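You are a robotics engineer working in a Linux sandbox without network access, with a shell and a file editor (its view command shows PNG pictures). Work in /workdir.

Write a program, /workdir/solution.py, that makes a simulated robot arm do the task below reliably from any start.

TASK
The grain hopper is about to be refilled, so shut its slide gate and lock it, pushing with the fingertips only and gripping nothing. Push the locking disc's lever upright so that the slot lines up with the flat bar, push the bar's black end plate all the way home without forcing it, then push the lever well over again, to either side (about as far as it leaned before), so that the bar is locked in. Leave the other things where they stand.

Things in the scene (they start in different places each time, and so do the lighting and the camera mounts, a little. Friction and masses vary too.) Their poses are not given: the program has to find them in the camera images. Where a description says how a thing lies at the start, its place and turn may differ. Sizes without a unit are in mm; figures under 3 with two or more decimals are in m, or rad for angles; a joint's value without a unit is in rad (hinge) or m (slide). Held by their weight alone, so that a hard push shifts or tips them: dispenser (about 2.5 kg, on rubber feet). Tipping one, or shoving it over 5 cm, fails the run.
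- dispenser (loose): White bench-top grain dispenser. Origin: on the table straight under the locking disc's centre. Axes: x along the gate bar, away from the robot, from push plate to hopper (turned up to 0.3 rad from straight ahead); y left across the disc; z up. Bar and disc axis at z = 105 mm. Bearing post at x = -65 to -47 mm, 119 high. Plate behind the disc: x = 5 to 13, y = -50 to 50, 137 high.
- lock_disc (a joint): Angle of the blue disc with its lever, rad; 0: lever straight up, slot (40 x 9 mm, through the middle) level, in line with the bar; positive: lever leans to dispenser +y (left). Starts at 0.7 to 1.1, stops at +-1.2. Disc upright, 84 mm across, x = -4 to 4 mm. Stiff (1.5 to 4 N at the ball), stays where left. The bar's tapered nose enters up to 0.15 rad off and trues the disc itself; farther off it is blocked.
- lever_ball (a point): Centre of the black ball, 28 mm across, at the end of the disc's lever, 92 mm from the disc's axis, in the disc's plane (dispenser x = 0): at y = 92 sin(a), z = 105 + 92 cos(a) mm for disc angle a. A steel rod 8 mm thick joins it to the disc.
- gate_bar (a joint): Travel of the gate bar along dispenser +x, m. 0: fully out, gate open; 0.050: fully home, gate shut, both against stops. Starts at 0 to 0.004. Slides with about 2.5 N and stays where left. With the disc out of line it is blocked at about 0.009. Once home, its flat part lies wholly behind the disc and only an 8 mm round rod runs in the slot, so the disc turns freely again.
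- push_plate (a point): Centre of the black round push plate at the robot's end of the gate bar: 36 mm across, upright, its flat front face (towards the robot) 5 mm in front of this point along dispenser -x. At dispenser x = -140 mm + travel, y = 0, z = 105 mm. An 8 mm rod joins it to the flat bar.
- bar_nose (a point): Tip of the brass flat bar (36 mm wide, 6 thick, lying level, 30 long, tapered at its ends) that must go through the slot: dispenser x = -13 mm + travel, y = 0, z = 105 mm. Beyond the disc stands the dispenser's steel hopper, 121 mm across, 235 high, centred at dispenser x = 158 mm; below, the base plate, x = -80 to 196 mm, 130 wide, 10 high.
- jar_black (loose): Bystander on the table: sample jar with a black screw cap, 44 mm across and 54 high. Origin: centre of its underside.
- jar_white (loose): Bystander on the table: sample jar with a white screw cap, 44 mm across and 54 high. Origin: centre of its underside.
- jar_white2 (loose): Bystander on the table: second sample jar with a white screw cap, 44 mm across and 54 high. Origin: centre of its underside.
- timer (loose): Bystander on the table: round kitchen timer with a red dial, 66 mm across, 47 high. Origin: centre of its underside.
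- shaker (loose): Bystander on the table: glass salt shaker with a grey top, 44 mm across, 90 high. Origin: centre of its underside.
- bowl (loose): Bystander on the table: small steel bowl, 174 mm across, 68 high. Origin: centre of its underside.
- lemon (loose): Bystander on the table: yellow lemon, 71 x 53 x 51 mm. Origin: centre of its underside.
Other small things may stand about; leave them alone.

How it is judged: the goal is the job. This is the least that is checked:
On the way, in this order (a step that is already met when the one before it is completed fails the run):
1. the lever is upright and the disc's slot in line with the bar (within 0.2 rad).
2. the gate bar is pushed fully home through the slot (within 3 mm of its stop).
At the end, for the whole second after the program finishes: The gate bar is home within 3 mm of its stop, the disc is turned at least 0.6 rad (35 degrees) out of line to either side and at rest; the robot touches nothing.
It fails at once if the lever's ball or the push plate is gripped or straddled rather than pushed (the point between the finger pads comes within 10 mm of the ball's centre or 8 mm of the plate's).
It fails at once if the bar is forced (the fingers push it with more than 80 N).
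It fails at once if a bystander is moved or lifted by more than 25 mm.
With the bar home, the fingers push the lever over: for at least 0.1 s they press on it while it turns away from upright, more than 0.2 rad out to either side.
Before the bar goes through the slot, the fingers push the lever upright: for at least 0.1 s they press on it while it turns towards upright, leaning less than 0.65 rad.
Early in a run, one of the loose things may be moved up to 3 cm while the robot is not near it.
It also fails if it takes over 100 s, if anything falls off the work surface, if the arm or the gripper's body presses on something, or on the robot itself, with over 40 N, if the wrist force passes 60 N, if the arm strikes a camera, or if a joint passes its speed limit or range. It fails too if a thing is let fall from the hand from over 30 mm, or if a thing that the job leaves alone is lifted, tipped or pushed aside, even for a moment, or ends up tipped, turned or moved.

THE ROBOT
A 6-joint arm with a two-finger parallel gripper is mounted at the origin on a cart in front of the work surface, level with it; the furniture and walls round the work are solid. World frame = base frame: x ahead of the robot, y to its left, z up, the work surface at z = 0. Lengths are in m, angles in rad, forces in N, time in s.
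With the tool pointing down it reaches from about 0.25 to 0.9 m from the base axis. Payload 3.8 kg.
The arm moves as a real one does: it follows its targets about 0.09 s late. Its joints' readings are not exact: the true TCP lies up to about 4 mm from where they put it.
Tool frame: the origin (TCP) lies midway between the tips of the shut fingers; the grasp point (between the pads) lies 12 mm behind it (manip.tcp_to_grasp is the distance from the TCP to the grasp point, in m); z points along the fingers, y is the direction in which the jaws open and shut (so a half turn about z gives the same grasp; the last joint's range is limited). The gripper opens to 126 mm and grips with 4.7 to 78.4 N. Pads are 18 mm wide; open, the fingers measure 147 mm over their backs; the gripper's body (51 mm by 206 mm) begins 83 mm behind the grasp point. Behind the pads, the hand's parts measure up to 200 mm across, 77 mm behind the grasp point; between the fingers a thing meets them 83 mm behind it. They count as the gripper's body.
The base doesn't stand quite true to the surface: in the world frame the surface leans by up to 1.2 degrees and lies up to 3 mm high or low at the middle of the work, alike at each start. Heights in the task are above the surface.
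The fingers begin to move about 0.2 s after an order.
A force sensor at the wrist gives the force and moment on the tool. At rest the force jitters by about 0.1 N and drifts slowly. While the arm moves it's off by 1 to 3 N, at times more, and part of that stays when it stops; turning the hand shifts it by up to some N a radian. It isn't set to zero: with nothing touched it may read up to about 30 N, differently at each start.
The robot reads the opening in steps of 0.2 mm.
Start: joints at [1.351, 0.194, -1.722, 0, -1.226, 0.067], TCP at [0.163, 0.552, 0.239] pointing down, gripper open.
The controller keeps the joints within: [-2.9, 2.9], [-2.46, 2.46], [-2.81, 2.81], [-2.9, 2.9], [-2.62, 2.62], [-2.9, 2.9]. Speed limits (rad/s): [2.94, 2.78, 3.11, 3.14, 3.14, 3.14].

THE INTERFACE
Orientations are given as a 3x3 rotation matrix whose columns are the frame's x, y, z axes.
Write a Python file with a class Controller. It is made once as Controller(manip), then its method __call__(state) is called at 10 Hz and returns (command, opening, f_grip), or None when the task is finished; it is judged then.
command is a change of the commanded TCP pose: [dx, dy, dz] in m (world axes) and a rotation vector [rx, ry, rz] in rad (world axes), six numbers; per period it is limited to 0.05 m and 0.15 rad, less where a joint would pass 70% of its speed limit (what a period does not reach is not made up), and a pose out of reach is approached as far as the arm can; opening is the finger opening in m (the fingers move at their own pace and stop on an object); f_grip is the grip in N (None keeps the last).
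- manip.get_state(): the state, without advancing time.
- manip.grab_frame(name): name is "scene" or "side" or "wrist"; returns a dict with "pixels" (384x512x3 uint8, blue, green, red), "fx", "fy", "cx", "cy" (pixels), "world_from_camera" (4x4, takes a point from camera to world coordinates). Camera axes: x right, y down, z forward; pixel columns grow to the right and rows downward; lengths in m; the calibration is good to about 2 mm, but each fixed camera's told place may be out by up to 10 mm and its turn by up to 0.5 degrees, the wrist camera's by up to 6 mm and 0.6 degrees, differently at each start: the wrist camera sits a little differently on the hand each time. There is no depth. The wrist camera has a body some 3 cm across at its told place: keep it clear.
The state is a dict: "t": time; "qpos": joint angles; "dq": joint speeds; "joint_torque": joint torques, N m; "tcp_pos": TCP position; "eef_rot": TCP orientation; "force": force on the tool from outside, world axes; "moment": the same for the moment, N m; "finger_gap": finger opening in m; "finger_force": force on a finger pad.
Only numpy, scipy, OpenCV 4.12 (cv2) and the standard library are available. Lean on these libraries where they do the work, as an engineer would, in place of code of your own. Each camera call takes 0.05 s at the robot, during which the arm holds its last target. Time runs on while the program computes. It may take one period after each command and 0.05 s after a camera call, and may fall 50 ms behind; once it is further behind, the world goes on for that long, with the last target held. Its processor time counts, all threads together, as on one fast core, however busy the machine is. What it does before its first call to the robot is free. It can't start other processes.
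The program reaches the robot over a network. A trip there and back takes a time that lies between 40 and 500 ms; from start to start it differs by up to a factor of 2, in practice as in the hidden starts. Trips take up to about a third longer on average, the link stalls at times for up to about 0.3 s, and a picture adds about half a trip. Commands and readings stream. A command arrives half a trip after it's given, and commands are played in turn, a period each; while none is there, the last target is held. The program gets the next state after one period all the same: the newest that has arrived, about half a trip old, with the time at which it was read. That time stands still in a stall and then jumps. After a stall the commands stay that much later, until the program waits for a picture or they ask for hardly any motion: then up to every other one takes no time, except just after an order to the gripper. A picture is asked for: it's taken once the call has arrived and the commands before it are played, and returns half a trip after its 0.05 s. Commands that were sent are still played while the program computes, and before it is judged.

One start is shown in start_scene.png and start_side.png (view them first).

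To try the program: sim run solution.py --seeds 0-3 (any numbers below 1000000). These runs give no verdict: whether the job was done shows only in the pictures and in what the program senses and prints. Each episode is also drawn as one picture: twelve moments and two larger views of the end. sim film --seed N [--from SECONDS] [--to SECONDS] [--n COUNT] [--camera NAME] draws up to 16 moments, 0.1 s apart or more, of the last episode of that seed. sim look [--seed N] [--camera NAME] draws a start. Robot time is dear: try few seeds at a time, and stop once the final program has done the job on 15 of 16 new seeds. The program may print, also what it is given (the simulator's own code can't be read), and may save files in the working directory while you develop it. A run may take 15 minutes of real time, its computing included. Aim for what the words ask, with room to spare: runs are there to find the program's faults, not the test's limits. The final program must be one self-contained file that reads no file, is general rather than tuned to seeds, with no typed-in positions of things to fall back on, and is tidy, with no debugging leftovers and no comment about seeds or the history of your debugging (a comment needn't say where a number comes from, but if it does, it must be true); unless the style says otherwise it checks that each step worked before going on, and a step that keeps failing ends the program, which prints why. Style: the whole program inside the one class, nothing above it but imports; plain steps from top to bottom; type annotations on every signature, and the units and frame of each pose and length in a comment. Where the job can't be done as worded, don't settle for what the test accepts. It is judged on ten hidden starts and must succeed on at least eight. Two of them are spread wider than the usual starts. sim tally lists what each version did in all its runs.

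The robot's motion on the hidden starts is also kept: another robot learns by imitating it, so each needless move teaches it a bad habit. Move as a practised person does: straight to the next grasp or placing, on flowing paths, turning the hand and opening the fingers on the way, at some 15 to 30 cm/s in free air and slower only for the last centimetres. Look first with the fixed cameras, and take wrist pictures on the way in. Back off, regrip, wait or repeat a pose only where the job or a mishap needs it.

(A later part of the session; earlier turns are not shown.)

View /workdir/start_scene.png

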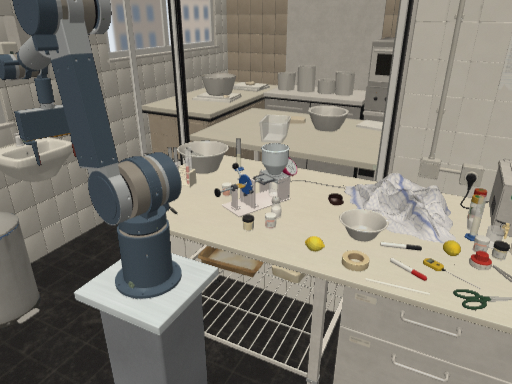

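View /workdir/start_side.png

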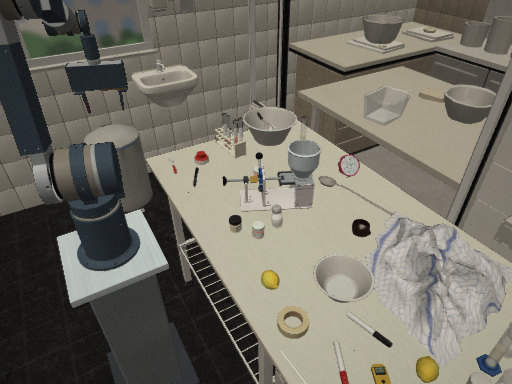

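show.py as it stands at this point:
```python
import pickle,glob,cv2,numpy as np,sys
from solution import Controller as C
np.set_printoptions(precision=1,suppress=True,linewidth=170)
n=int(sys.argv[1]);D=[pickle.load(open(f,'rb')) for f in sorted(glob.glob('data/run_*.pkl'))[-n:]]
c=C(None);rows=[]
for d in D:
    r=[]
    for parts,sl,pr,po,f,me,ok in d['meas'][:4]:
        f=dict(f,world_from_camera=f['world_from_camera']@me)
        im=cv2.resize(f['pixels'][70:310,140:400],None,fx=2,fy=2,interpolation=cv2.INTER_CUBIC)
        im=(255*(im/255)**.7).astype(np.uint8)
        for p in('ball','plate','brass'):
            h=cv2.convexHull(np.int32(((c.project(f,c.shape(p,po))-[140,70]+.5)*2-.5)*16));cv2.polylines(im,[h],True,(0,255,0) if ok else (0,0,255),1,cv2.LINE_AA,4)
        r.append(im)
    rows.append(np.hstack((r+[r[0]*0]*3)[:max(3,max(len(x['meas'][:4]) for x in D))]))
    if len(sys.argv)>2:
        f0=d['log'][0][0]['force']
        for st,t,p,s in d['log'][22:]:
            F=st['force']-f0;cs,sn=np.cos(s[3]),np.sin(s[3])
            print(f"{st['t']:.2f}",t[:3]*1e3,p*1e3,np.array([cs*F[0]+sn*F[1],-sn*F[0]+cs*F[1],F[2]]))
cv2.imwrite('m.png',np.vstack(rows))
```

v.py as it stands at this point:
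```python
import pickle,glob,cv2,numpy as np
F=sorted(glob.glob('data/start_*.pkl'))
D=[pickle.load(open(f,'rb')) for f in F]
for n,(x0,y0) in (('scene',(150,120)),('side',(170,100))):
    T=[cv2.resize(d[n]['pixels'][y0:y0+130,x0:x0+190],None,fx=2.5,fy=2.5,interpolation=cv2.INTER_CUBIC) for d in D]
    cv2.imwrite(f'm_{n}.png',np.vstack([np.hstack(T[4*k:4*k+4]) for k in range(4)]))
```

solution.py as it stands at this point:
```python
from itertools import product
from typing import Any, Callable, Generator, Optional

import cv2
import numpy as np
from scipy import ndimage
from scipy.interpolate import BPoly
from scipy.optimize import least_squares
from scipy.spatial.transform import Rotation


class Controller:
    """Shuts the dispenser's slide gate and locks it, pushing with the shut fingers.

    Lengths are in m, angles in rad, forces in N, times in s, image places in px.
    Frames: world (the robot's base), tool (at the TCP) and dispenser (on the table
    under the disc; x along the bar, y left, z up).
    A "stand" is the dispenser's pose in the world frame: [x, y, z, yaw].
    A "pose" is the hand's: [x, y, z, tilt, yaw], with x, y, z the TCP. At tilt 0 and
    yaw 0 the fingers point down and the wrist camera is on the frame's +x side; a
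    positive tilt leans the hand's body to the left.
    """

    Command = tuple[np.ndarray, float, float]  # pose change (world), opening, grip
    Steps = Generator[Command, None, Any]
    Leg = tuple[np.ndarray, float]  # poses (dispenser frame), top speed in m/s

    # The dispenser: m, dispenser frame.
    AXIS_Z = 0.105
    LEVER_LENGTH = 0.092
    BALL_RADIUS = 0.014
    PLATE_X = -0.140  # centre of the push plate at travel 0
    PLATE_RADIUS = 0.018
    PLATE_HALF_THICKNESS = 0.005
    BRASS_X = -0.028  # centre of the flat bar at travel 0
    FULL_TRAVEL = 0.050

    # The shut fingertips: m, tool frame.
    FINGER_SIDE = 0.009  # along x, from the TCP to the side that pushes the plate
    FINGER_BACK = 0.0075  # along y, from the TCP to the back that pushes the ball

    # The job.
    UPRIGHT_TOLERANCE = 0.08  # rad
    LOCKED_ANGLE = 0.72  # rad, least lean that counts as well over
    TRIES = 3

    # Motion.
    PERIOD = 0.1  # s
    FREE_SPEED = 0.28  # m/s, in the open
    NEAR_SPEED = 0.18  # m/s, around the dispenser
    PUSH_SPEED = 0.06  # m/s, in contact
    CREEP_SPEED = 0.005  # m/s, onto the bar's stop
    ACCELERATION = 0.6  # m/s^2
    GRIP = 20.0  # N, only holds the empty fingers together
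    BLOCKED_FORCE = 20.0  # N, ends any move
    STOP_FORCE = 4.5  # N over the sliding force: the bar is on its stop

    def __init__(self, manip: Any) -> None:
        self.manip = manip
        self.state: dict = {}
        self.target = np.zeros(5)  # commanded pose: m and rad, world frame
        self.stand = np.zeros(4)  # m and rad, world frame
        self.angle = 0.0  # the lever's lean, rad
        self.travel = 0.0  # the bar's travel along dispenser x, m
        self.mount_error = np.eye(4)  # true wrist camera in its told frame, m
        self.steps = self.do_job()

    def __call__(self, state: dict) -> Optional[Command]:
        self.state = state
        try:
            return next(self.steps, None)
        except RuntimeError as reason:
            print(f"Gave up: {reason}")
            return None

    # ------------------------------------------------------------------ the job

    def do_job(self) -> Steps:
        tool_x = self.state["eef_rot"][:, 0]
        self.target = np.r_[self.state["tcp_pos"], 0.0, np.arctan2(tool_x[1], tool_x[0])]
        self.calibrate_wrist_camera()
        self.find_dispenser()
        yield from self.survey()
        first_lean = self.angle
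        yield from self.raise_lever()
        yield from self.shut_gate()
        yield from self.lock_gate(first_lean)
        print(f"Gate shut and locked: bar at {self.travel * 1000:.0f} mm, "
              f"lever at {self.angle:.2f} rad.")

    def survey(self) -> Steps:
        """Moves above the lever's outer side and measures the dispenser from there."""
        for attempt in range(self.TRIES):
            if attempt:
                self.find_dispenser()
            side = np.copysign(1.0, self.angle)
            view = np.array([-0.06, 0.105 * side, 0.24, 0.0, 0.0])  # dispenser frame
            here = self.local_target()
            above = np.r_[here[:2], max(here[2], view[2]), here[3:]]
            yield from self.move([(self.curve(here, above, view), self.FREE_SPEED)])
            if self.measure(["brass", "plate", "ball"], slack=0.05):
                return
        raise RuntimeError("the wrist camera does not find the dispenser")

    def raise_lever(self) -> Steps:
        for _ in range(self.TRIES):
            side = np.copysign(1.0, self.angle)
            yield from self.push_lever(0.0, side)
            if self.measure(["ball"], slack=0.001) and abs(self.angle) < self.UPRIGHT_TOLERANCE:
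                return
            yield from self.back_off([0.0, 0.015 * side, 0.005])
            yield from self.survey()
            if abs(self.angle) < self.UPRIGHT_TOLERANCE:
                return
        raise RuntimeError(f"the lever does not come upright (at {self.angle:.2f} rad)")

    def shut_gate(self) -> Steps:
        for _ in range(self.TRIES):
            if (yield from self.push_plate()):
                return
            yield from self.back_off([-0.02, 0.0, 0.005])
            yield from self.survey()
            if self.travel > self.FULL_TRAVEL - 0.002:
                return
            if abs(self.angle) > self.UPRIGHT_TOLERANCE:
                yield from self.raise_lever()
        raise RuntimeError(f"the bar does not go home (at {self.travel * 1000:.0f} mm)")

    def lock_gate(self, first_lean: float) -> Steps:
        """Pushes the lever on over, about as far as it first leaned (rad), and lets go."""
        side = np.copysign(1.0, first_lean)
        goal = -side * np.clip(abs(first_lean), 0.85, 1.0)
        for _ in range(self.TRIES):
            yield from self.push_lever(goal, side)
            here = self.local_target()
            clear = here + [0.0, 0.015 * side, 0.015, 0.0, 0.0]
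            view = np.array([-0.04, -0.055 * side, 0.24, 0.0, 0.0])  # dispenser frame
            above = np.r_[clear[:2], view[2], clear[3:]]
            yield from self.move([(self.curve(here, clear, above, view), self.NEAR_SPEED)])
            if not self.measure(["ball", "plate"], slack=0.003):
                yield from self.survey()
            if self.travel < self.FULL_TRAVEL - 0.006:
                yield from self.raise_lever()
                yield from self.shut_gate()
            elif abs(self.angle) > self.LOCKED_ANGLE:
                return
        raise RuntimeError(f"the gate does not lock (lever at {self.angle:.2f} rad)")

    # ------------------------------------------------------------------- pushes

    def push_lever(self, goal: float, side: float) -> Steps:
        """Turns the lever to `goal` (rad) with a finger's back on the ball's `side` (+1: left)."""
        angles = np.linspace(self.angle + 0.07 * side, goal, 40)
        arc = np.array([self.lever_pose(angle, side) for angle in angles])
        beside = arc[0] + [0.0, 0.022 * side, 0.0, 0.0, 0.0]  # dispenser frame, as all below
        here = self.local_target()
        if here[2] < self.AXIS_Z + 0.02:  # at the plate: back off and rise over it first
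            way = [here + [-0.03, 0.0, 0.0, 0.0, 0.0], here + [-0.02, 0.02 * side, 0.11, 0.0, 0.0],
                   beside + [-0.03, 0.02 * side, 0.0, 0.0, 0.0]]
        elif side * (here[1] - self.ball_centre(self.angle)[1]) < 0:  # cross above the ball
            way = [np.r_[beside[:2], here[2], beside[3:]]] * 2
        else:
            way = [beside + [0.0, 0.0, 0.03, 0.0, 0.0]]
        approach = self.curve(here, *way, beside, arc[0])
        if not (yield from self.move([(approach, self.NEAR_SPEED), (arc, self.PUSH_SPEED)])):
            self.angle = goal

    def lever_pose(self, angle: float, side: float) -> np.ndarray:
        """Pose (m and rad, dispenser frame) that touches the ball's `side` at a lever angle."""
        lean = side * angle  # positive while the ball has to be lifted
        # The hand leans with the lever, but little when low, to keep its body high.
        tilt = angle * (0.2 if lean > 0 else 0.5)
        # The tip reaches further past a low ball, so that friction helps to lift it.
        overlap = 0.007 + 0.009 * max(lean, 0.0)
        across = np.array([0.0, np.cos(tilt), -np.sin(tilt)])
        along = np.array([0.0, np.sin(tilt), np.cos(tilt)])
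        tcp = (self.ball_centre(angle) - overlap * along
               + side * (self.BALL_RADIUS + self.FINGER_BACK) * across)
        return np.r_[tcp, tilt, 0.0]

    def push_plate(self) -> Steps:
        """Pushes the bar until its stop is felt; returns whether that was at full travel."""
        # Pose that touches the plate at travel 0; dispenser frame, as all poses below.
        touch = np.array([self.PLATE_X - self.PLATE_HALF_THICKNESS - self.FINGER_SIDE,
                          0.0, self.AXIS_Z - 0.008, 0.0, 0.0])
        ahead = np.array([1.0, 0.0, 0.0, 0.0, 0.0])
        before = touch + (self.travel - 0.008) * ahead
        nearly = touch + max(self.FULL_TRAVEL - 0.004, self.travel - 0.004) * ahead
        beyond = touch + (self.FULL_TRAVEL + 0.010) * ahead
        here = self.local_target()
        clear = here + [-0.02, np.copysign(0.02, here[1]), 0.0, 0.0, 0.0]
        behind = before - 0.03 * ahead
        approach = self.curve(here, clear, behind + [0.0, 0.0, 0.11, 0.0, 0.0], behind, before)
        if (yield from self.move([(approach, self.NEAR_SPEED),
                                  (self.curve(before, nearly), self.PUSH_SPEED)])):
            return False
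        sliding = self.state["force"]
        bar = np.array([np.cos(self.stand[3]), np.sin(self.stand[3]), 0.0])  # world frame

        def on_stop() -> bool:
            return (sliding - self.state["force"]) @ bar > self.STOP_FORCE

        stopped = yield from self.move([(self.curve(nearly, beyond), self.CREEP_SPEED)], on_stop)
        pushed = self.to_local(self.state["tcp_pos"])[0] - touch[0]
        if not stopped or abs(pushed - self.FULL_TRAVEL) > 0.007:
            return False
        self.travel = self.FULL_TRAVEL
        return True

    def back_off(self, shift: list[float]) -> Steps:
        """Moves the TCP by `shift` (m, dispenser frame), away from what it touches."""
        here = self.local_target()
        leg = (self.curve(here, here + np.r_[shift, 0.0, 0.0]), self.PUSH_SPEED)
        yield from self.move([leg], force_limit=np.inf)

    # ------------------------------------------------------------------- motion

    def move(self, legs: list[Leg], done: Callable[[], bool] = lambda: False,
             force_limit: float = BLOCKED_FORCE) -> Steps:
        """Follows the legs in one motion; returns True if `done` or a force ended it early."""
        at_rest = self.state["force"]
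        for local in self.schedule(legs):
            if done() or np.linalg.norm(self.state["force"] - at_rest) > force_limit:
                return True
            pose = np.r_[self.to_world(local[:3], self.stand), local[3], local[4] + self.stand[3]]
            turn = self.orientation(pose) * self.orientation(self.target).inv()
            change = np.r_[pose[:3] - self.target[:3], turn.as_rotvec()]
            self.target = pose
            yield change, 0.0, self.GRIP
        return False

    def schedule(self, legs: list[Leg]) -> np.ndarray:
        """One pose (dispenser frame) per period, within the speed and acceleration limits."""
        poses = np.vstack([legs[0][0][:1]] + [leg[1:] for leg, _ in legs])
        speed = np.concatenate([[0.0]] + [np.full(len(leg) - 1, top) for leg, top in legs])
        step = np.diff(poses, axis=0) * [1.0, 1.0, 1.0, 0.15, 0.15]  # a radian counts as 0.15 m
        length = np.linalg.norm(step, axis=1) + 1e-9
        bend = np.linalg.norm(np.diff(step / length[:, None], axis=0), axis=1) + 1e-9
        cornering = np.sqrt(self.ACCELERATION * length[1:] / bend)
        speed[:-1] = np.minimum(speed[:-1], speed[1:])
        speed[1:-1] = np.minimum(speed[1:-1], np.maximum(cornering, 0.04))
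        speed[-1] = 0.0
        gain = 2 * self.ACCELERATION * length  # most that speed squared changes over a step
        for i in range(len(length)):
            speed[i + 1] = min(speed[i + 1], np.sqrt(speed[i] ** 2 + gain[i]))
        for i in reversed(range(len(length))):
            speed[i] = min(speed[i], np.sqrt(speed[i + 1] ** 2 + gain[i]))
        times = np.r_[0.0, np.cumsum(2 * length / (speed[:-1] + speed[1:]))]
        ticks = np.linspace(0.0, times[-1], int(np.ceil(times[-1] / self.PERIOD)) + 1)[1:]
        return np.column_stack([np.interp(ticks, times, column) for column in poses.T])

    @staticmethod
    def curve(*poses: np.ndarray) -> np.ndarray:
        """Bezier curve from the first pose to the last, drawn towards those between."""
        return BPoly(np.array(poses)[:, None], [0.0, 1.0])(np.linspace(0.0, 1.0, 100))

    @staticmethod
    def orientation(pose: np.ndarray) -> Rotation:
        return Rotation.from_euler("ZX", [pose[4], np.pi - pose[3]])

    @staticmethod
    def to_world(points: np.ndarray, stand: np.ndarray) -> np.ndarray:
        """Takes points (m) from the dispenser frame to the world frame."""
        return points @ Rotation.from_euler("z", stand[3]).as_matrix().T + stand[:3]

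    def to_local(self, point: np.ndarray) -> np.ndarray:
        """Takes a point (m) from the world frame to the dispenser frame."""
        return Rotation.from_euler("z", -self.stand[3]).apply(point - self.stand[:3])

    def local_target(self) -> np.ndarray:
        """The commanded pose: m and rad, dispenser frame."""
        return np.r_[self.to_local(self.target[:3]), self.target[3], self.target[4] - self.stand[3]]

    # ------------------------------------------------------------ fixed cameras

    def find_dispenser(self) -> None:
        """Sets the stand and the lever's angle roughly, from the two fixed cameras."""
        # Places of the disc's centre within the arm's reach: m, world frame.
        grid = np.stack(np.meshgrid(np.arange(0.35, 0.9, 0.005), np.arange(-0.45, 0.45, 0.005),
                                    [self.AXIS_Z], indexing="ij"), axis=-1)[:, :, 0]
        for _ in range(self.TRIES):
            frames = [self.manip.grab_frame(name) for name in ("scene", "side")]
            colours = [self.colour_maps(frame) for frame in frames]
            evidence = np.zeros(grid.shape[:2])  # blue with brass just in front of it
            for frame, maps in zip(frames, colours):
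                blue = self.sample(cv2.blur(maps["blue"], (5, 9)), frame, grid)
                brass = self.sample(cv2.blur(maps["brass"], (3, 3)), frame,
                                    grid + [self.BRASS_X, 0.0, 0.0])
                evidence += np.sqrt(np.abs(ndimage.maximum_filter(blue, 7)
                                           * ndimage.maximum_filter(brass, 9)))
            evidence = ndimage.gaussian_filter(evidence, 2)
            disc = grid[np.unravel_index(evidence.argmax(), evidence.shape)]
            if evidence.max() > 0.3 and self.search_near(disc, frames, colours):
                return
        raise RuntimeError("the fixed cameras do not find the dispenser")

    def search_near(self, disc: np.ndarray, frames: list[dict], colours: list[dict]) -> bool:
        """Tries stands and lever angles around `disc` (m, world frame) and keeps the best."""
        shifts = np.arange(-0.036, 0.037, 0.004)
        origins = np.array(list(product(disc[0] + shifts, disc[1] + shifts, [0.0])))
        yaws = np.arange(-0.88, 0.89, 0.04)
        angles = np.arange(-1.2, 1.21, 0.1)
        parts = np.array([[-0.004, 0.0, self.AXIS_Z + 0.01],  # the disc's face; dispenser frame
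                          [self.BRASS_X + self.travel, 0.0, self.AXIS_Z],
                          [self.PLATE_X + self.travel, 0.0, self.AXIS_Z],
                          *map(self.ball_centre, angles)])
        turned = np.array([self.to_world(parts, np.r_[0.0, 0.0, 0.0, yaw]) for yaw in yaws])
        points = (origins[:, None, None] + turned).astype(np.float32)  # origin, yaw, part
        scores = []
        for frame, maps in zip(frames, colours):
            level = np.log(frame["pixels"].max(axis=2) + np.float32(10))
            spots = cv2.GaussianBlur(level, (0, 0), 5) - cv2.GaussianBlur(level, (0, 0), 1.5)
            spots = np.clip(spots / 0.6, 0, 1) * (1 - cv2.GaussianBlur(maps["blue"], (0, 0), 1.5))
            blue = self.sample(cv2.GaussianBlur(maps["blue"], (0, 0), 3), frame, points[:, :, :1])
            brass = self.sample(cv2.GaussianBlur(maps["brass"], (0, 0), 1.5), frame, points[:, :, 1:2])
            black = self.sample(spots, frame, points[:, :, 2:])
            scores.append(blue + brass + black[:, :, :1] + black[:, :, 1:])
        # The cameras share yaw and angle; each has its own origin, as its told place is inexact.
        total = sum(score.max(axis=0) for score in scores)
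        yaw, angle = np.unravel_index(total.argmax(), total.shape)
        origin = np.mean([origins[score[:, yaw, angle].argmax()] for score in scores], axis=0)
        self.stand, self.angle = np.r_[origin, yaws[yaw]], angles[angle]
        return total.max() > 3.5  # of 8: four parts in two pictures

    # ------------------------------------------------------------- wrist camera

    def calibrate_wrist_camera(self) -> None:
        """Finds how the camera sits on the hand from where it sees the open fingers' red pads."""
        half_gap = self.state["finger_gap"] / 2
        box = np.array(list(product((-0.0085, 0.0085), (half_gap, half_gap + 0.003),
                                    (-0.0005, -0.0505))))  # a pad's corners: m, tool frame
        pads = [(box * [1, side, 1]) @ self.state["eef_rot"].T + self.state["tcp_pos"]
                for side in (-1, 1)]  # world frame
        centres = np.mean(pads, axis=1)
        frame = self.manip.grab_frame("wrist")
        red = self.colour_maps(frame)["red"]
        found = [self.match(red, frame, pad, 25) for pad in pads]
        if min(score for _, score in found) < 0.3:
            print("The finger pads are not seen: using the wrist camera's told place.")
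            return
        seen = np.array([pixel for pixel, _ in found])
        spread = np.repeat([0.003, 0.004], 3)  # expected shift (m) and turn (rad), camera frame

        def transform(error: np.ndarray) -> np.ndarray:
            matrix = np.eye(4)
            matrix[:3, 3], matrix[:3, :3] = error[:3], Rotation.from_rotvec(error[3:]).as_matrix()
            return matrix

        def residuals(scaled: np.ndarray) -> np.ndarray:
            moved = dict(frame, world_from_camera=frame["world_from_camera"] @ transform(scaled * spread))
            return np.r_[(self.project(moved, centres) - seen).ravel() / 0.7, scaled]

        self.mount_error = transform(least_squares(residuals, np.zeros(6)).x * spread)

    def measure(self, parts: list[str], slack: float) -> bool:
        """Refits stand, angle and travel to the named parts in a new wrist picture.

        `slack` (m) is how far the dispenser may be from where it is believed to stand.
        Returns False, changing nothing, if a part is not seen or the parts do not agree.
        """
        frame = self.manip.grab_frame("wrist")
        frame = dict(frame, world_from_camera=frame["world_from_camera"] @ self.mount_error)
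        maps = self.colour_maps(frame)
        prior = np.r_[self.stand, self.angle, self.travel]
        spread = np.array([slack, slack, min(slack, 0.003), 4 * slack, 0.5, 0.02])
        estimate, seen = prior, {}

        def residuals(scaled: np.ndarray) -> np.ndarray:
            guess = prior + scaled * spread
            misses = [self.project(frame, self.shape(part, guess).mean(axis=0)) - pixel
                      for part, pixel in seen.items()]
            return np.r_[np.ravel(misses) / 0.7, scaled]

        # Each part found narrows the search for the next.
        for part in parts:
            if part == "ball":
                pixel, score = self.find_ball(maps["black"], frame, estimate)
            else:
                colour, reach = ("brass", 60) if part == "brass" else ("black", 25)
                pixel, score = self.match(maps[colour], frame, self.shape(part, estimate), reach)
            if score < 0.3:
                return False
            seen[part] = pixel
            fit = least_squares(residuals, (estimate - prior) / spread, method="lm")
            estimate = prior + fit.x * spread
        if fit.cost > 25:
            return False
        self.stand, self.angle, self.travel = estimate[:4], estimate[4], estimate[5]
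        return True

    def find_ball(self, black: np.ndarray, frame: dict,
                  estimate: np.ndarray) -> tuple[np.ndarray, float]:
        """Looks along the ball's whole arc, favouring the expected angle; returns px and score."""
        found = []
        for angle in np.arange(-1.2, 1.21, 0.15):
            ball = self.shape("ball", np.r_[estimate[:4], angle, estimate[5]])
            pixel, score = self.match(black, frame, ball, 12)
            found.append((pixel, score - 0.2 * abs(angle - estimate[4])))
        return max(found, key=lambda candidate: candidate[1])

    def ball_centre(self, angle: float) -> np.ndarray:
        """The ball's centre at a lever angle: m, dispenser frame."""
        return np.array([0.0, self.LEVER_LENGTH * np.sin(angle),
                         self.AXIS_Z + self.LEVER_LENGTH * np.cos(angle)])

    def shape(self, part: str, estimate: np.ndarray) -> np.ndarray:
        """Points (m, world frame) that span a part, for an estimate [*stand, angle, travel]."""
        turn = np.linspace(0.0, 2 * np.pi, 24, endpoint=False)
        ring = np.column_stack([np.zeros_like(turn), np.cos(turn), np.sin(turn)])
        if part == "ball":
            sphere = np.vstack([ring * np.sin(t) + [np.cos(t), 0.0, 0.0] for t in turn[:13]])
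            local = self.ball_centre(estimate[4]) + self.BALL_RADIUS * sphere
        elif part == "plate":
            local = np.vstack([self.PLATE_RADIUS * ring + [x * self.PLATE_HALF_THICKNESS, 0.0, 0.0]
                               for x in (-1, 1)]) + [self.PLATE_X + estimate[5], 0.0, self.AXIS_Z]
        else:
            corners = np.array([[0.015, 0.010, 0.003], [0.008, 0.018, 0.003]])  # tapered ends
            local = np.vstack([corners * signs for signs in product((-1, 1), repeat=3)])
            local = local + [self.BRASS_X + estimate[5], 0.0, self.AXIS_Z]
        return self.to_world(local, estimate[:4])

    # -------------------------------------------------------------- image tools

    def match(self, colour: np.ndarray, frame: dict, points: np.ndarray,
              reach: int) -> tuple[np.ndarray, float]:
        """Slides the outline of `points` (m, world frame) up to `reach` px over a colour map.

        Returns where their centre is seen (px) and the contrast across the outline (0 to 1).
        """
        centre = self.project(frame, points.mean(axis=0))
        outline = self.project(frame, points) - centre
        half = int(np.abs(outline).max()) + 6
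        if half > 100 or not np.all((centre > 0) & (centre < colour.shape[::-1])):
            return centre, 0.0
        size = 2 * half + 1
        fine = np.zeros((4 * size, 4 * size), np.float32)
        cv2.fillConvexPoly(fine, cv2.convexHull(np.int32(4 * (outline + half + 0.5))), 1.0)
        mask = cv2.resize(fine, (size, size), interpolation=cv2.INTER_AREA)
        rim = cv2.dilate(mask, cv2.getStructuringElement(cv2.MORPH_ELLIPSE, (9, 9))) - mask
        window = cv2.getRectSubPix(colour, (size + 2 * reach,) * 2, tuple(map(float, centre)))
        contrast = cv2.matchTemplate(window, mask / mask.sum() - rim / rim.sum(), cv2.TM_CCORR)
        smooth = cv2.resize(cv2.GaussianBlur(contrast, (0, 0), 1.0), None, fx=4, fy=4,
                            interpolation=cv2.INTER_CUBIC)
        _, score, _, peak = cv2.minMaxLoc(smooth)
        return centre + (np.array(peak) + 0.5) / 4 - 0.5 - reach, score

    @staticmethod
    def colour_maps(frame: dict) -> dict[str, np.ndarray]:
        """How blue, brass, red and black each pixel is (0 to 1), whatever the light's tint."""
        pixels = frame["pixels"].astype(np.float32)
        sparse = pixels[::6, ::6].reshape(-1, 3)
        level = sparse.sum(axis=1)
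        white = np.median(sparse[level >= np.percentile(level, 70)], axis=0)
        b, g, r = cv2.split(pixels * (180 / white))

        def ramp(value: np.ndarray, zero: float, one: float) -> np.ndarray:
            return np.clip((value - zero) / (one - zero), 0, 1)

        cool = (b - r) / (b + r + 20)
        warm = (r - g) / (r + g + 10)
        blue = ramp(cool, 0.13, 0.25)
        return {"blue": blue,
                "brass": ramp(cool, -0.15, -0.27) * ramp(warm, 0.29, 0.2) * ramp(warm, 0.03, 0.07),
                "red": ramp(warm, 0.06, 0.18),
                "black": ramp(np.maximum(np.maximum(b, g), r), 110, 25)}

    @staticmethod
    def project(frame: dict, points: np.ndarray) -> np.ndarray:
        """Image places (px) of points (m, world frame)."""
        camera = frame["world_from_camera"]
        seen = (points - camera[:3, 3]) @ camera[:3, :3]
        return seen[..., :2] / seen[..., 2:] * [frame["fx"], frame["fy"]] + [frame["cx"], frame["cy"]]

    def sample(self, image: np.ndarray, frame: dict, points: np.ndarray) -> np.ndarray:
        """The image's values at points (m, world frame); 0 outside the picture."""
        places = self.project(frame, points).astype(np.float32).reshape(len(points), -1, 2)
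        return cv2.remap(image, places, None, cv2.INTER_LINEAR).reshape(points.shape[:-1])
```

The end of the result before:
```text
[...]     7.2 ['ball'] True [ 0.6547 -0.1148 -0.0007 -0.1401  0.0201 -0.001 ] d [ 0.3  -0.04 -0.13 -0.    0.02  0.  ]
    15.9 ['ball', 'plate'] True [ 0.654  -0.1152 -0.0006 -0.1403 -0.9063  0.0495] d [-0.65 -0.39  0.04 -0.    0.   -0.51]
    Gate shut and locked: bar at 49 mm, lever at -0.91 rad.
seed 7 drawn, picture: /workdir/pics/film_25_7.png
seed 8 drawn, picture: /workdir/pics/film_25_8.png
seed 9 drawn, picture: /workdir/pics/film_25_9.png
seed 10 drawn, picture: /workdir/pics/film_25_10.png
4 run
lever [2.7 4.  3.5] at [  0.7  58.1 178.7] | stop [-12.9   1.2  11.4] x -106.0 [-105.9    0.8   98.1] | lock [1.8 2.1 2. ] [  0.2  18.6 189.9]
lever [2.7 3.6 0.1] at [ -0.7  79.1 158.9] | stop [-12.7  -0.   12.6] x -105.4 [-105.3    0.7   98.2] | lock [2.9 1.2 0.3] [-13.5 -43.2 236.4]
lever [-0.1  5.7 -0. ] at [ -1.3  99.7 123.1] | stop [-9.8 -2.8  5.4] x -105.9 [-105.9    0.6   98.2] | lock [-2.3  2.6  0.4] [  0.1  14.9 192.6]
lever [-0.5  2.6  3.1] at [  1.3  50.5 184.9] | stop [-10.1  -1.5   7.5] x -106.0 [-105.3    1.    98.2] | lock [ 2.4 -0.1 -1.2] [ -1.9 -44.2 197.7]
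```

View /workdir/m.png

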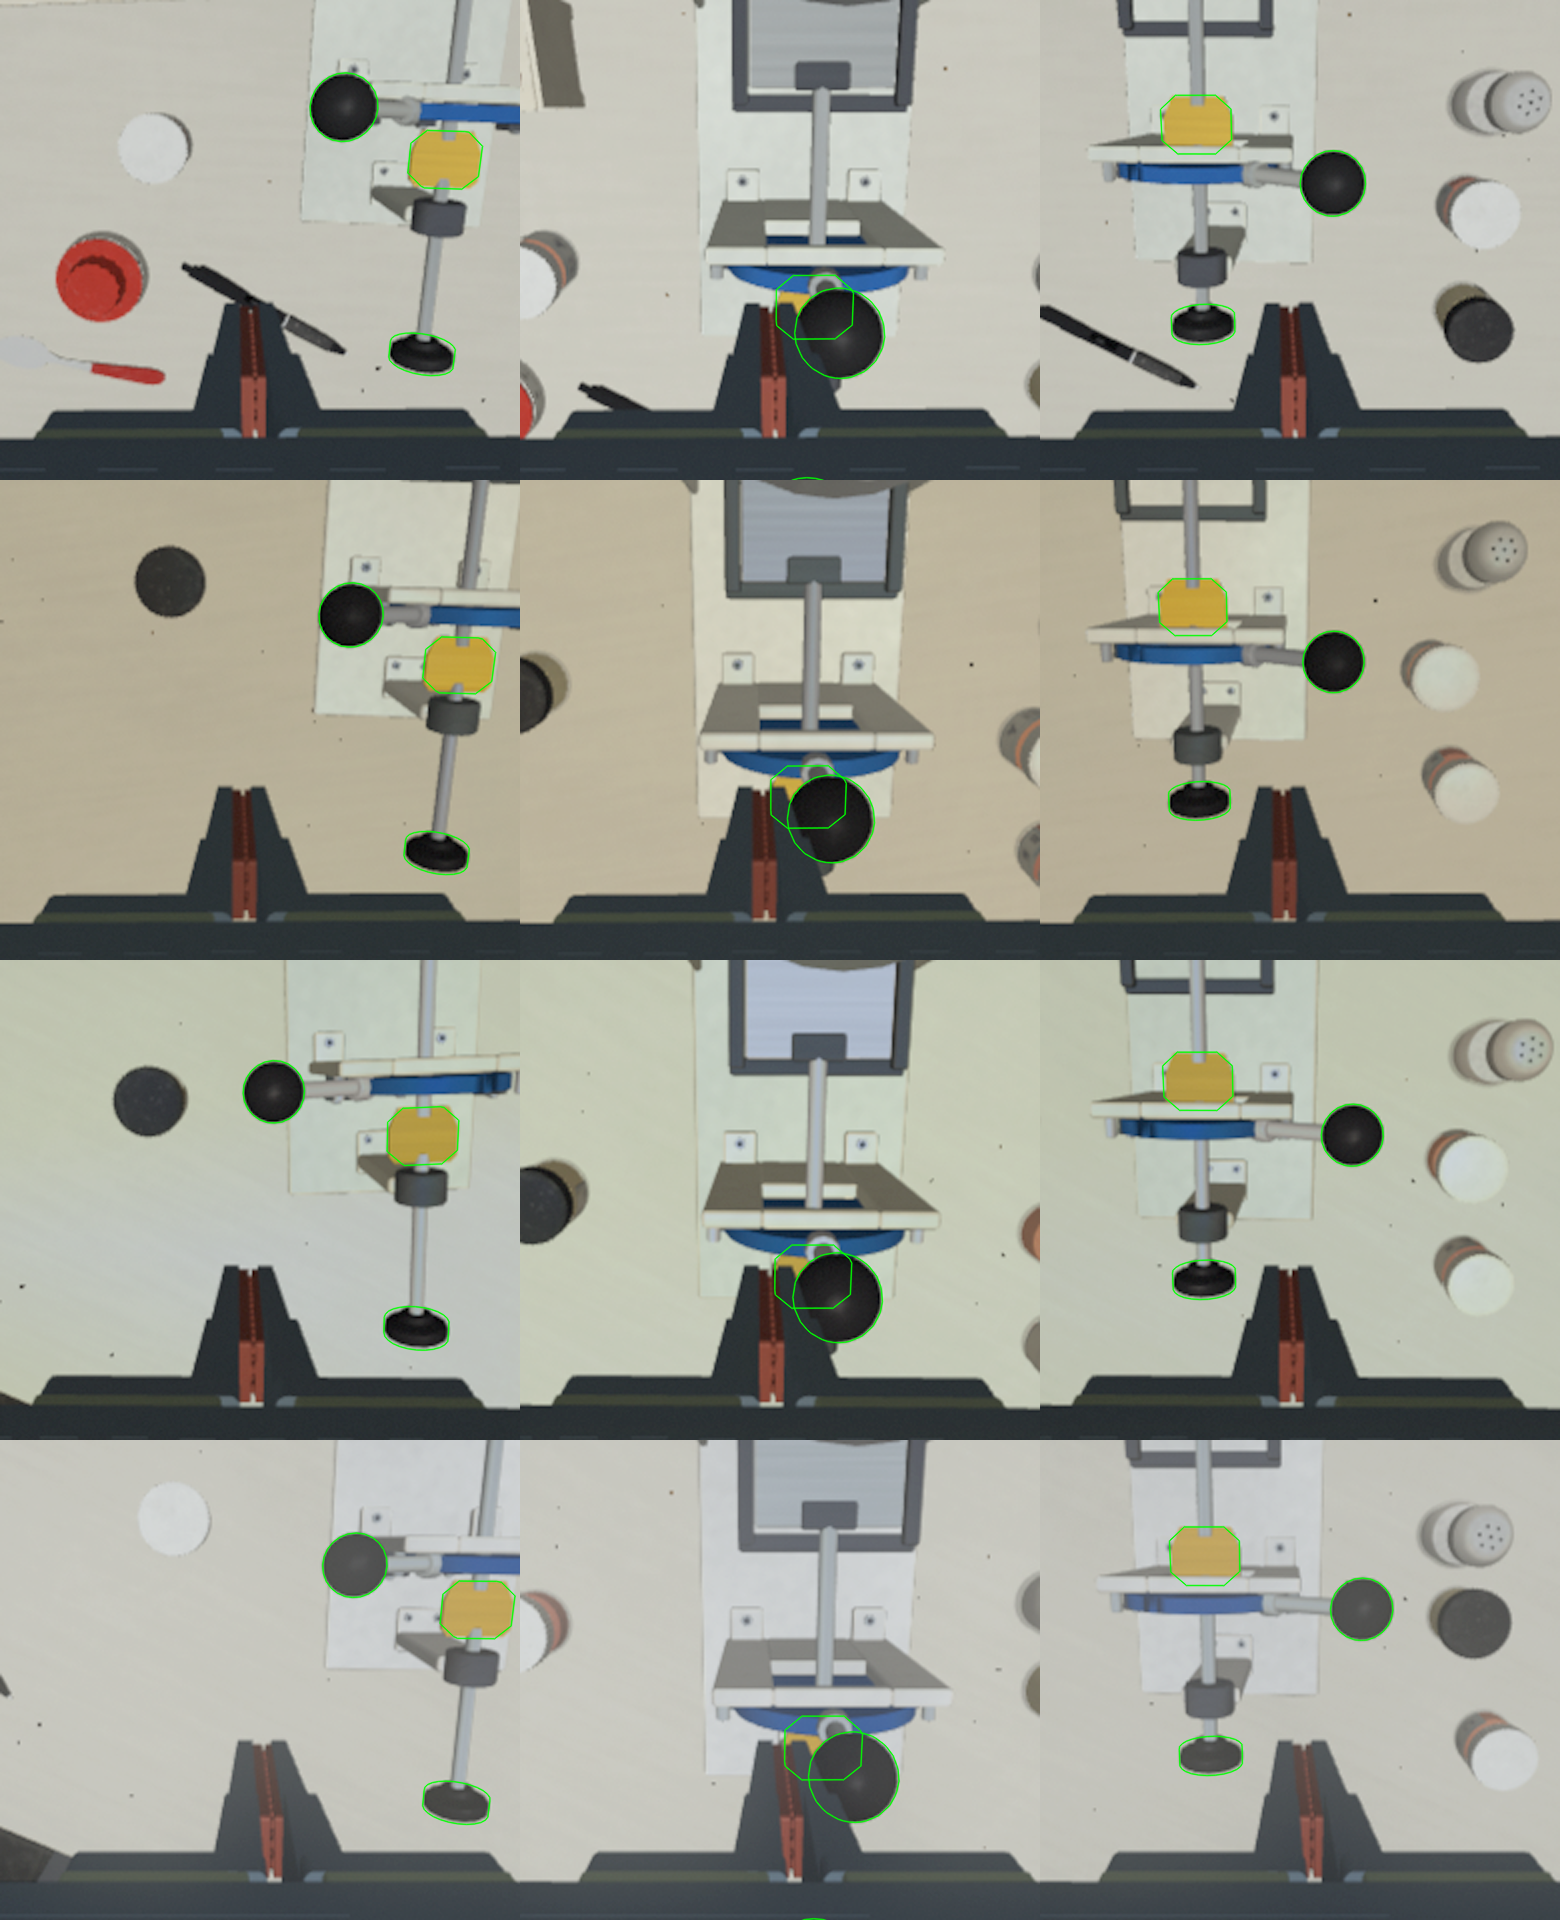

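```bash
cd /workdir; cat > off2.py <<'E'
import pickle,glob,cv2,numpy as np,sys
from solution import Controller as C
np.set_printoptions(precision=3,suppress=True,linewidth=170)
class M:
    def grab_frame(s,n): return s.f
class K(C):
    def match(s,*a):
        r=super().match(*a);s.sc.append(r[1]);return r
rng=np.random.default_rng(0)
for fn in sorted(glob.glob('data/run_*.pkl'))[-int(sys.argv[1]):]:
    d=pickle.load(open(fn,'rb'));m=M();c=K(m);out=[]
    for k,(parts,sl,pr,po,f,me,ok) in enumerate(d['meas']):
        m.f=f;c.mount_error=me;c.stand,c.angle,c.travel=pr[:4],pr[4],pr[5];c.sc=[];c.measure(parts,sl)
        n=parts.index('ball');out.append(np.array(c.sc[:n]+[max(c.sc[n:n+17])]+c.sc[n+17:]).round(2))
        if k==0:
            bad=miss=0
            for i in range(30):
                t=rng.uniform(0,7);c.stand=np.r_[po[:2]+.045*np.array([np.cos(t),np.sin(t)]),0,po[3]+rng.uniform(-.15,.15)];c.angle=po[4]+rng.uniform(-.2,.2);c.travel=0
                if not c.measure(parts,sl): miss+=1
                elif np.abs((np.r_[c.stand,c.angle]-po[:5])/[.002,.002,.003,.02,.04]).max()>1: bad+=1;print('  ',np.r_[c.stand,c.angle]-po[:5])
    print(*out,'miss',miss,'bad',bad)
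E
python3 off2.py 5
```

View /workdir/pics/film_25_7.png

```text
[0.76 0.72 0.83] [0.62] [0.86 0.74] miss 0 bad 0
[0.76 0.73 0.84] [0.58] [0.85 0.73] miss 0 bad 0
[0.77 0.73 0.83] [0.62] [0.85 0.74] miss 0 bad 0
[0.75 0.74 0.84] [0.58] [0.84 0.73] miss 0 bad 0
[0.76 0.56 0.54] [0.5] [0.57 0.51] miss 0 bad 0
```

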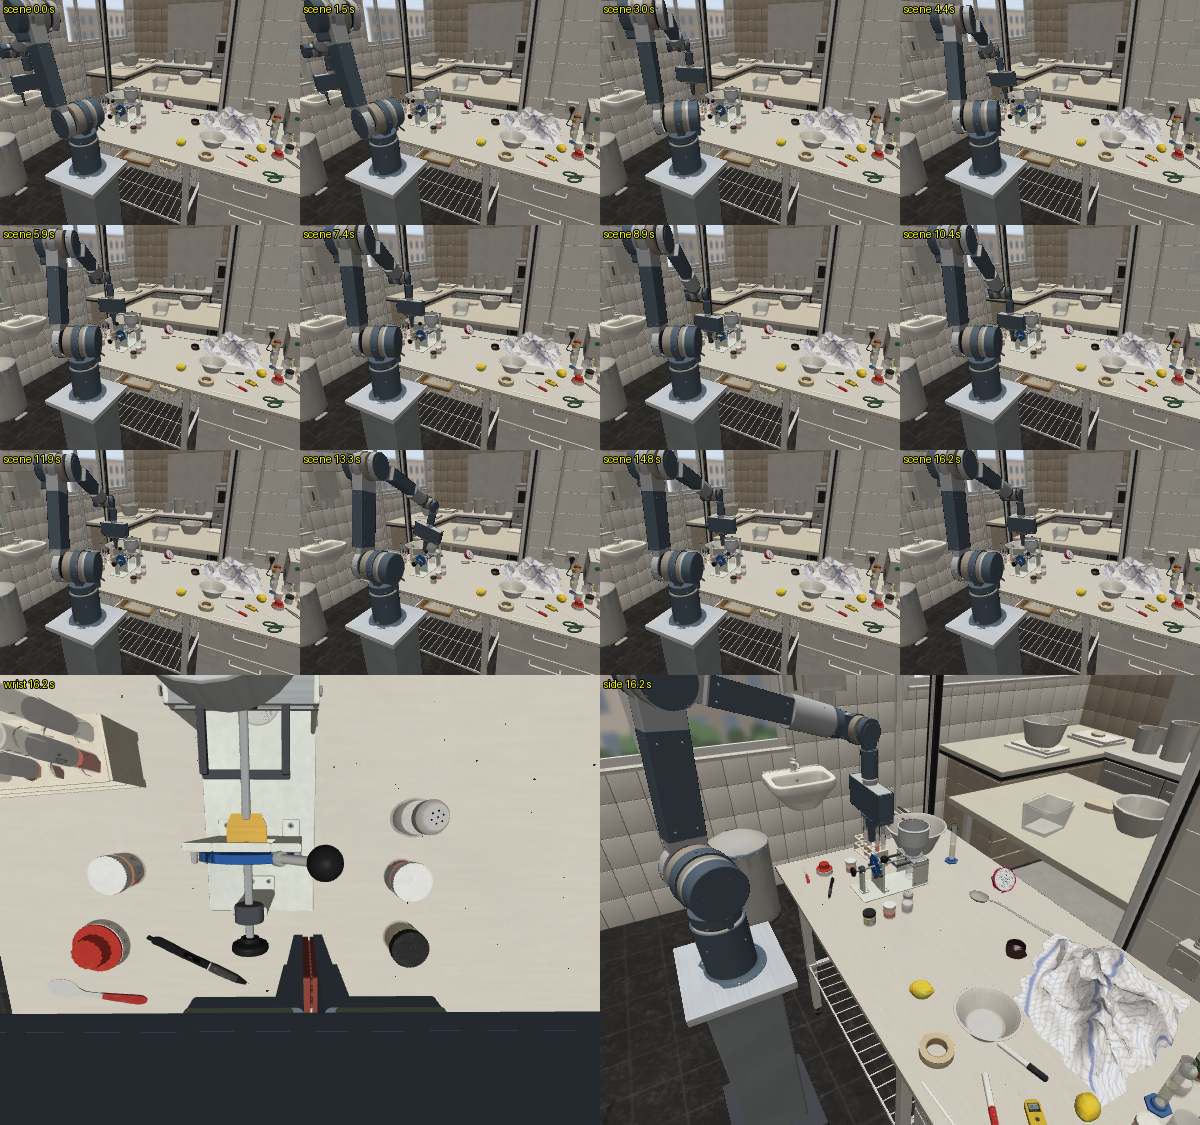

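```bash
cd /workdir; python3 - <<'E'
s=open('solution.py').read()
def rep(a,b):
    global s
    assert s.count(a)==1,a
    s=s.replace(a,b)
rep("FINGER_SIDE = 0.009","FINGER_SIDE = 0.010")
rep("""        b, g, r = cv2.split(pixels * (180 / white))
""","""        haze = max(np.percentile(level, 2) / 3 - 15, 0.0)
        b, g, r = cv2.split(np.maximum(pixels - np.float32(haze), 0) * np.float32(180 / (white - haze)))
""")
rep("whatever the light's tint.","whatever the tint and haze.")
open('solution.py','w').write(s)
E
cat > off3.py <<'E'
import pickle,glob,cv2,numpy as np
from solution import Controller as C
np.set_printoptions(precision=3,suppress=True,linewidth=170)
class M:
    def __init__(s,d): s.d=d
    def grab_frame(s,n): return s.d[n]
D=[pickle.load(open(fn,'rb')) for fn in sorted(glob.glob('data/start_*.pkl'))]
def run(d):
    c=C(M(d));c.state=d['state'];c.calibrate_wrist_camera()
    try:c.find_dispenser()
    except RuntimeError: return np.full(8,9.)
    return np.r_[c.stand,c.angle,c.mount_error[:3,3]]
ref=np.array([run(d) for d in D])
def block(im):
    im=im.copy();im[120:250,150:330]=(70,58,45);return im
for name,fn,cams in [('haze',lambda i:i*.75+50,'scene side wrist'),('dark',lambda i:i*.5,'scene side wrist'),('bright',lambda i:i*1.3,'scene side wrist'),('warm',lambda i:i*[.8,.95,1.1],'scene side wrist'),('cool',lambda i:i*[1.15,1,.82],'scene side wrist'),('blur',lambda i:cv2.GaussianBlur(i,(0,0),1),'scene side wrist'),('noscene',block,'scene'),('noside',block,'side')]:
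    r=np.array([run({**d,**{n:dict(d[n],pixels=np.clip(fn(d[n]['pixels']),0,255).astype(np.uint8)) for n in cams.split()}}) for d in D])
    e=np.abs(r-ref);f=r[:,0]==9;print(name,'fail',np.where(f)[0],e[~f].max(0), np.where(~f&((e[:,:2].max(1)>.04)|(e[:,3]>.2)|(e[:,4]>.4)))[0])
E
python3 off3.py; python3 off2.py 5
```

```text
haze fail [] [0.004 0.006 0.    0.08  0.1   0.    0.    0.   ] []
dark fail [] [0.004 0.004 0.    0.04  0.1   0.    0.    0.   ] []
bright fail [] [0.004 0.004 0.    0.08  0.1   0.    0.    0.   ] []
warm fail [] [0.002 0.002 0.    0.08  0.1   0.    0.    0.   ] []
cool fail [] [0.008 0.006 0.    0.12  0.2   0.    0.    0.   ] []
blur fail [] [0.005 0.005 0.    0.08  0.1   0.    0.    0.001] []
noscene fail [] [0.028 0.035 0.    0.12  1.    0.    0.    0.   ] [ 4 11]
noside fail [] [0.029 0.034 0.    0.12  0.1   0.    0.    0.   ] []
[0.76 0.73 0.83] [0.6] [0.86 0.75] miss 0 bad 0
[0.75 0.73 0.84] [0.56] [0.86 0.74] miss 0 bad 0
[0.77 0.74 0.83] [0.6] [0.86 0.75] miss 0 bad 0
[0.75 0.75 0.85] [0.57] [0.85 0.73] miss 0 bad 0
[0.76 0.68 0.66] [0.59] [0.7  0.63] miss 0 bad 0
```

```bash
cd /workdir; python3 - <<'E'
s=open('solution.py').read()
def rep(a,b):
    global s
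    assert s.count(a)==1,a
    s=s.replace(a,b)
rep("from typing import Any, Callable, Generator","from typing import Any, Generator")
rep("BLOCKED_FORCE = 20.0  # N, ends any move","BLOCKED_FORCE = 15.0  # N against the motion: ends any move")
rep("""        self.mount_error = np.eye(4)""","""        self.free_force = np.zeros(3)  # wrist reading with nothing touched: N, world frame
        self.mount_error = np.eye(4)""")
rep("""        self.calibrate_wrist_camera()
        self.find""","""        self.free_force = self.state["force"]
        self.calibrate_wrist_camera()
        self.find""")
rep("""slack=0.05):
                return
""","""slack=0.05):
                self.free_force = self.manip.get_state()["force"]
                return
""")
a=s.index('        sliding = self.state["force"]');b=s.index('        pushed = ')
s=s[:a]+'''        stopped = yield from self.move([(self.curve(nearly, beyond), self.CREEP_SPEED)],
                                       self.STOP_FORCE, baseline=self.state["force"])
'''+s[b:]
rep("""        leg = (self.curve(here, here + np.r_[shift, 0.0, 0.0]), self.PUSH_SPEED)
        yield from self.move([leg], force_limit=np.inf)
""","""        yield from self.move([(self.curve(here, here + np.r_[shift, 0.0, 0.0]), self.PUSH_SPEED)])
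""")
a=s.index('    def move(');b=s.index('            self.target = pose')
s=s[:a]+'''    def move(self, legs: list[Leg], limit: float = BLOCKED_FORCE,
             baseline: Optional[np.ndarray] = None) -> Steps:
        """Follows the legs in one motion; returns True if it was stopped by a resistance.

        `limit` (N) counts from `baseline` (N, world frame; by default the free reading).
        """
        baseline = self.free_force if baseline is None else baseline
        for local in self.schedule(legs):
            pose = np.r_[self.to_world(local[:3], self.stand), local[3], local[4] + self.stand[3]]
            shift = pose[:3] - self.target[:3]  # m, world frame
            if (baseline - self.state["force"]) @ shift > limit * np.linalg.norm(shift):
                return True
            turn = self.orientation(pose) * self.orientation(self.target).inv()
'''+s[b:]
rep("yield change, 0.0","yield np.r_[shift, turn.as_rotvec()], 0.0")
rep("""        origin = np.mean([origins[score[:, yaw, angle].argmax()] for score in scores], axis=0)
""","""        fits = np.array([score[:, yaw, angle] for score in scores])
        origin = np.average(origins[fits.argmax(axis=1)], axis=0, weights=fits.max(axis=1) ** 3 + 1e-6)
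""")
open('solution.py','w').write(s)
E
python3 off3.py | tail -2
cat > faulttail.py <<'E'

B2=Controller
class Controller(B2):
    n=0
    def push_lever(s,goal,side):
        s.n+=1
        g={1:0.35,2:-0.3}.get(s.n,goal)
        if abs(goal)>.5 and not hasattr(s,'did'): s.did=1; g=-0.3
        print('push',s.n,goal,side,g)
        yield from super().push_lever(g,side)
        s.angle=goal
E
cat > faulttail2.py <<'E'

B2=Controller
class Controller(B2):
    def raise_lever(s):
        if not hasattr(s,'did'):
            s.did=1
            yield from s.push_lever(0.4,1.0)
        else: yield from super().raise_lever()
E
cat solution.py devtail.py faulttail.py > f1.py; cat solution.py devtail.py faulttail2.py > f2.py; sim run f1.py --seeds 1; sim run f2.py --seeds 2; python3 show.py 2
```

```text
noscene fail [] [0.017 0.013 0.    0.12  1.    0.    0.    0.   ] [ 4 11]
noside fail [] [0.013 0.016 0.    0.12  0.1   0.    0.    0.   ] []
seed 1: ran (26.67 s, 0.09 s of it while the program computed)
  peaks (forces smoothed over 0.04 s; joint_speed as a share of its limit): {'wrist_N': 16.38, 'joint_speed': 0.3}
  printed:
    3.2 ['brass', 'plate', 'ball'] True [ 0.5431  0.1579 -0.0006  0.1678  0.8218 -0.0003] d [-1.67 14.39 -0.64  0.01 -0.08 -0.33]
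    push 1 0.0 1.0 0.35
    5.5 ['ball'] True [ 0.5434  0.1579 -0.0008  0.1676  0.3617 -0.0003] d [ 0.31  0.02 -0.13 -0.    0.36  0.  ]
    7.2 ['brass', 'plate', 'ball'] True [ 0.5431  0.1568 -0.0034  0.1657  0.3448 -0.0026] d [-0.31 -1.09 -2.63 -0.   -0.02 -2.27]
    push 2 0.0 1.0 -0.3
    9.8 ['ball'] True [ 0.5423  0.1565 -0.003   0.1654 -0.2872 -0.0026] d [-0.8  -0.26  0.37 -0.   -0.29  0.  ]
    11.6 ['brass', 'plate', 'ball'] True [ 0.5422  0.1581 -0.0057  0.1588 -0.3193 -0.0031] d [-0.1   1.6  -2.63 -0.01 -0.03 -0.49]
    push 3 0.0 -1.0 0.0
    13.6 ['ball'] True [ 0.5413  0.158  -0.0053  0.1588  0.0108 -0.0031] d [-0.88 -0.14  0.4   0.    0.01  0.  ]
    push 4 -0.85 1.0 -0.3
    21.3 ['ball', 'plate'] True [ 0.5419  0.1573 -0.0055  0.1606 -0.3126  0.047 ] d [ 0.66 -0.65 -0.2   0.    0.54 -2.97]
    push 5 -0.85 1.0 -0.85
    24.9 ['ball', 'plate'] True [ 0.5415  0.1575 -0.0053  0.1596 -0.8937  0.0478] d [-0.42  0.16  0.12 -0.   -0.04  0.82]
    Gate shut and locked: bar at 48 mm, lever at -0.89 rad.
seed 1 drawn, picture: /workdir/pics/film_26_1.png
1 run
seed 2: ran (23.87 s, 0.11 s of it while the program computed)
  peaks (forces smoothed over 0.04 s; joint_speed as a share of its limit): {'wrist_N': 21.49, 'joint_speed': 0.27}
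  printed:
    4.0 ['brass', 'plate', 'ball'] True [ 0.6931 -0.0414 -0.0006  0.076   0.9447  0.0011] d [-4.47 -6.94 -0.59 -0.   -0.06  1.14]
    10.8 ['brass', 'plate', 'ball'] True [ 0.7188 -0.0413 -0.0045  0.0739  0.3966  0.0066] d [25.69  0.04 -3.86 -0.   -0.    5.41]
    13.1 ['ball'] True [ 0.7185 -0.0413 -0.0043  0.0739  0.0114  0.0066] d [-0.3  -0.02  0.14  0.    0.01  0.  ]
    22.0 ['ball', 'plate'] True [ 0.7182 -0.04   -0.0041  0.0717 -0.9883  0.0488] d [-0.25  1.29  0.24 -0.   -0.04 -1.21]
    Gate shut and locked: bar at 49 mm, lever at -0.99 rad.
seed 2 drawn, picture: /workdir/pics/film_27_2.png
1 run
```

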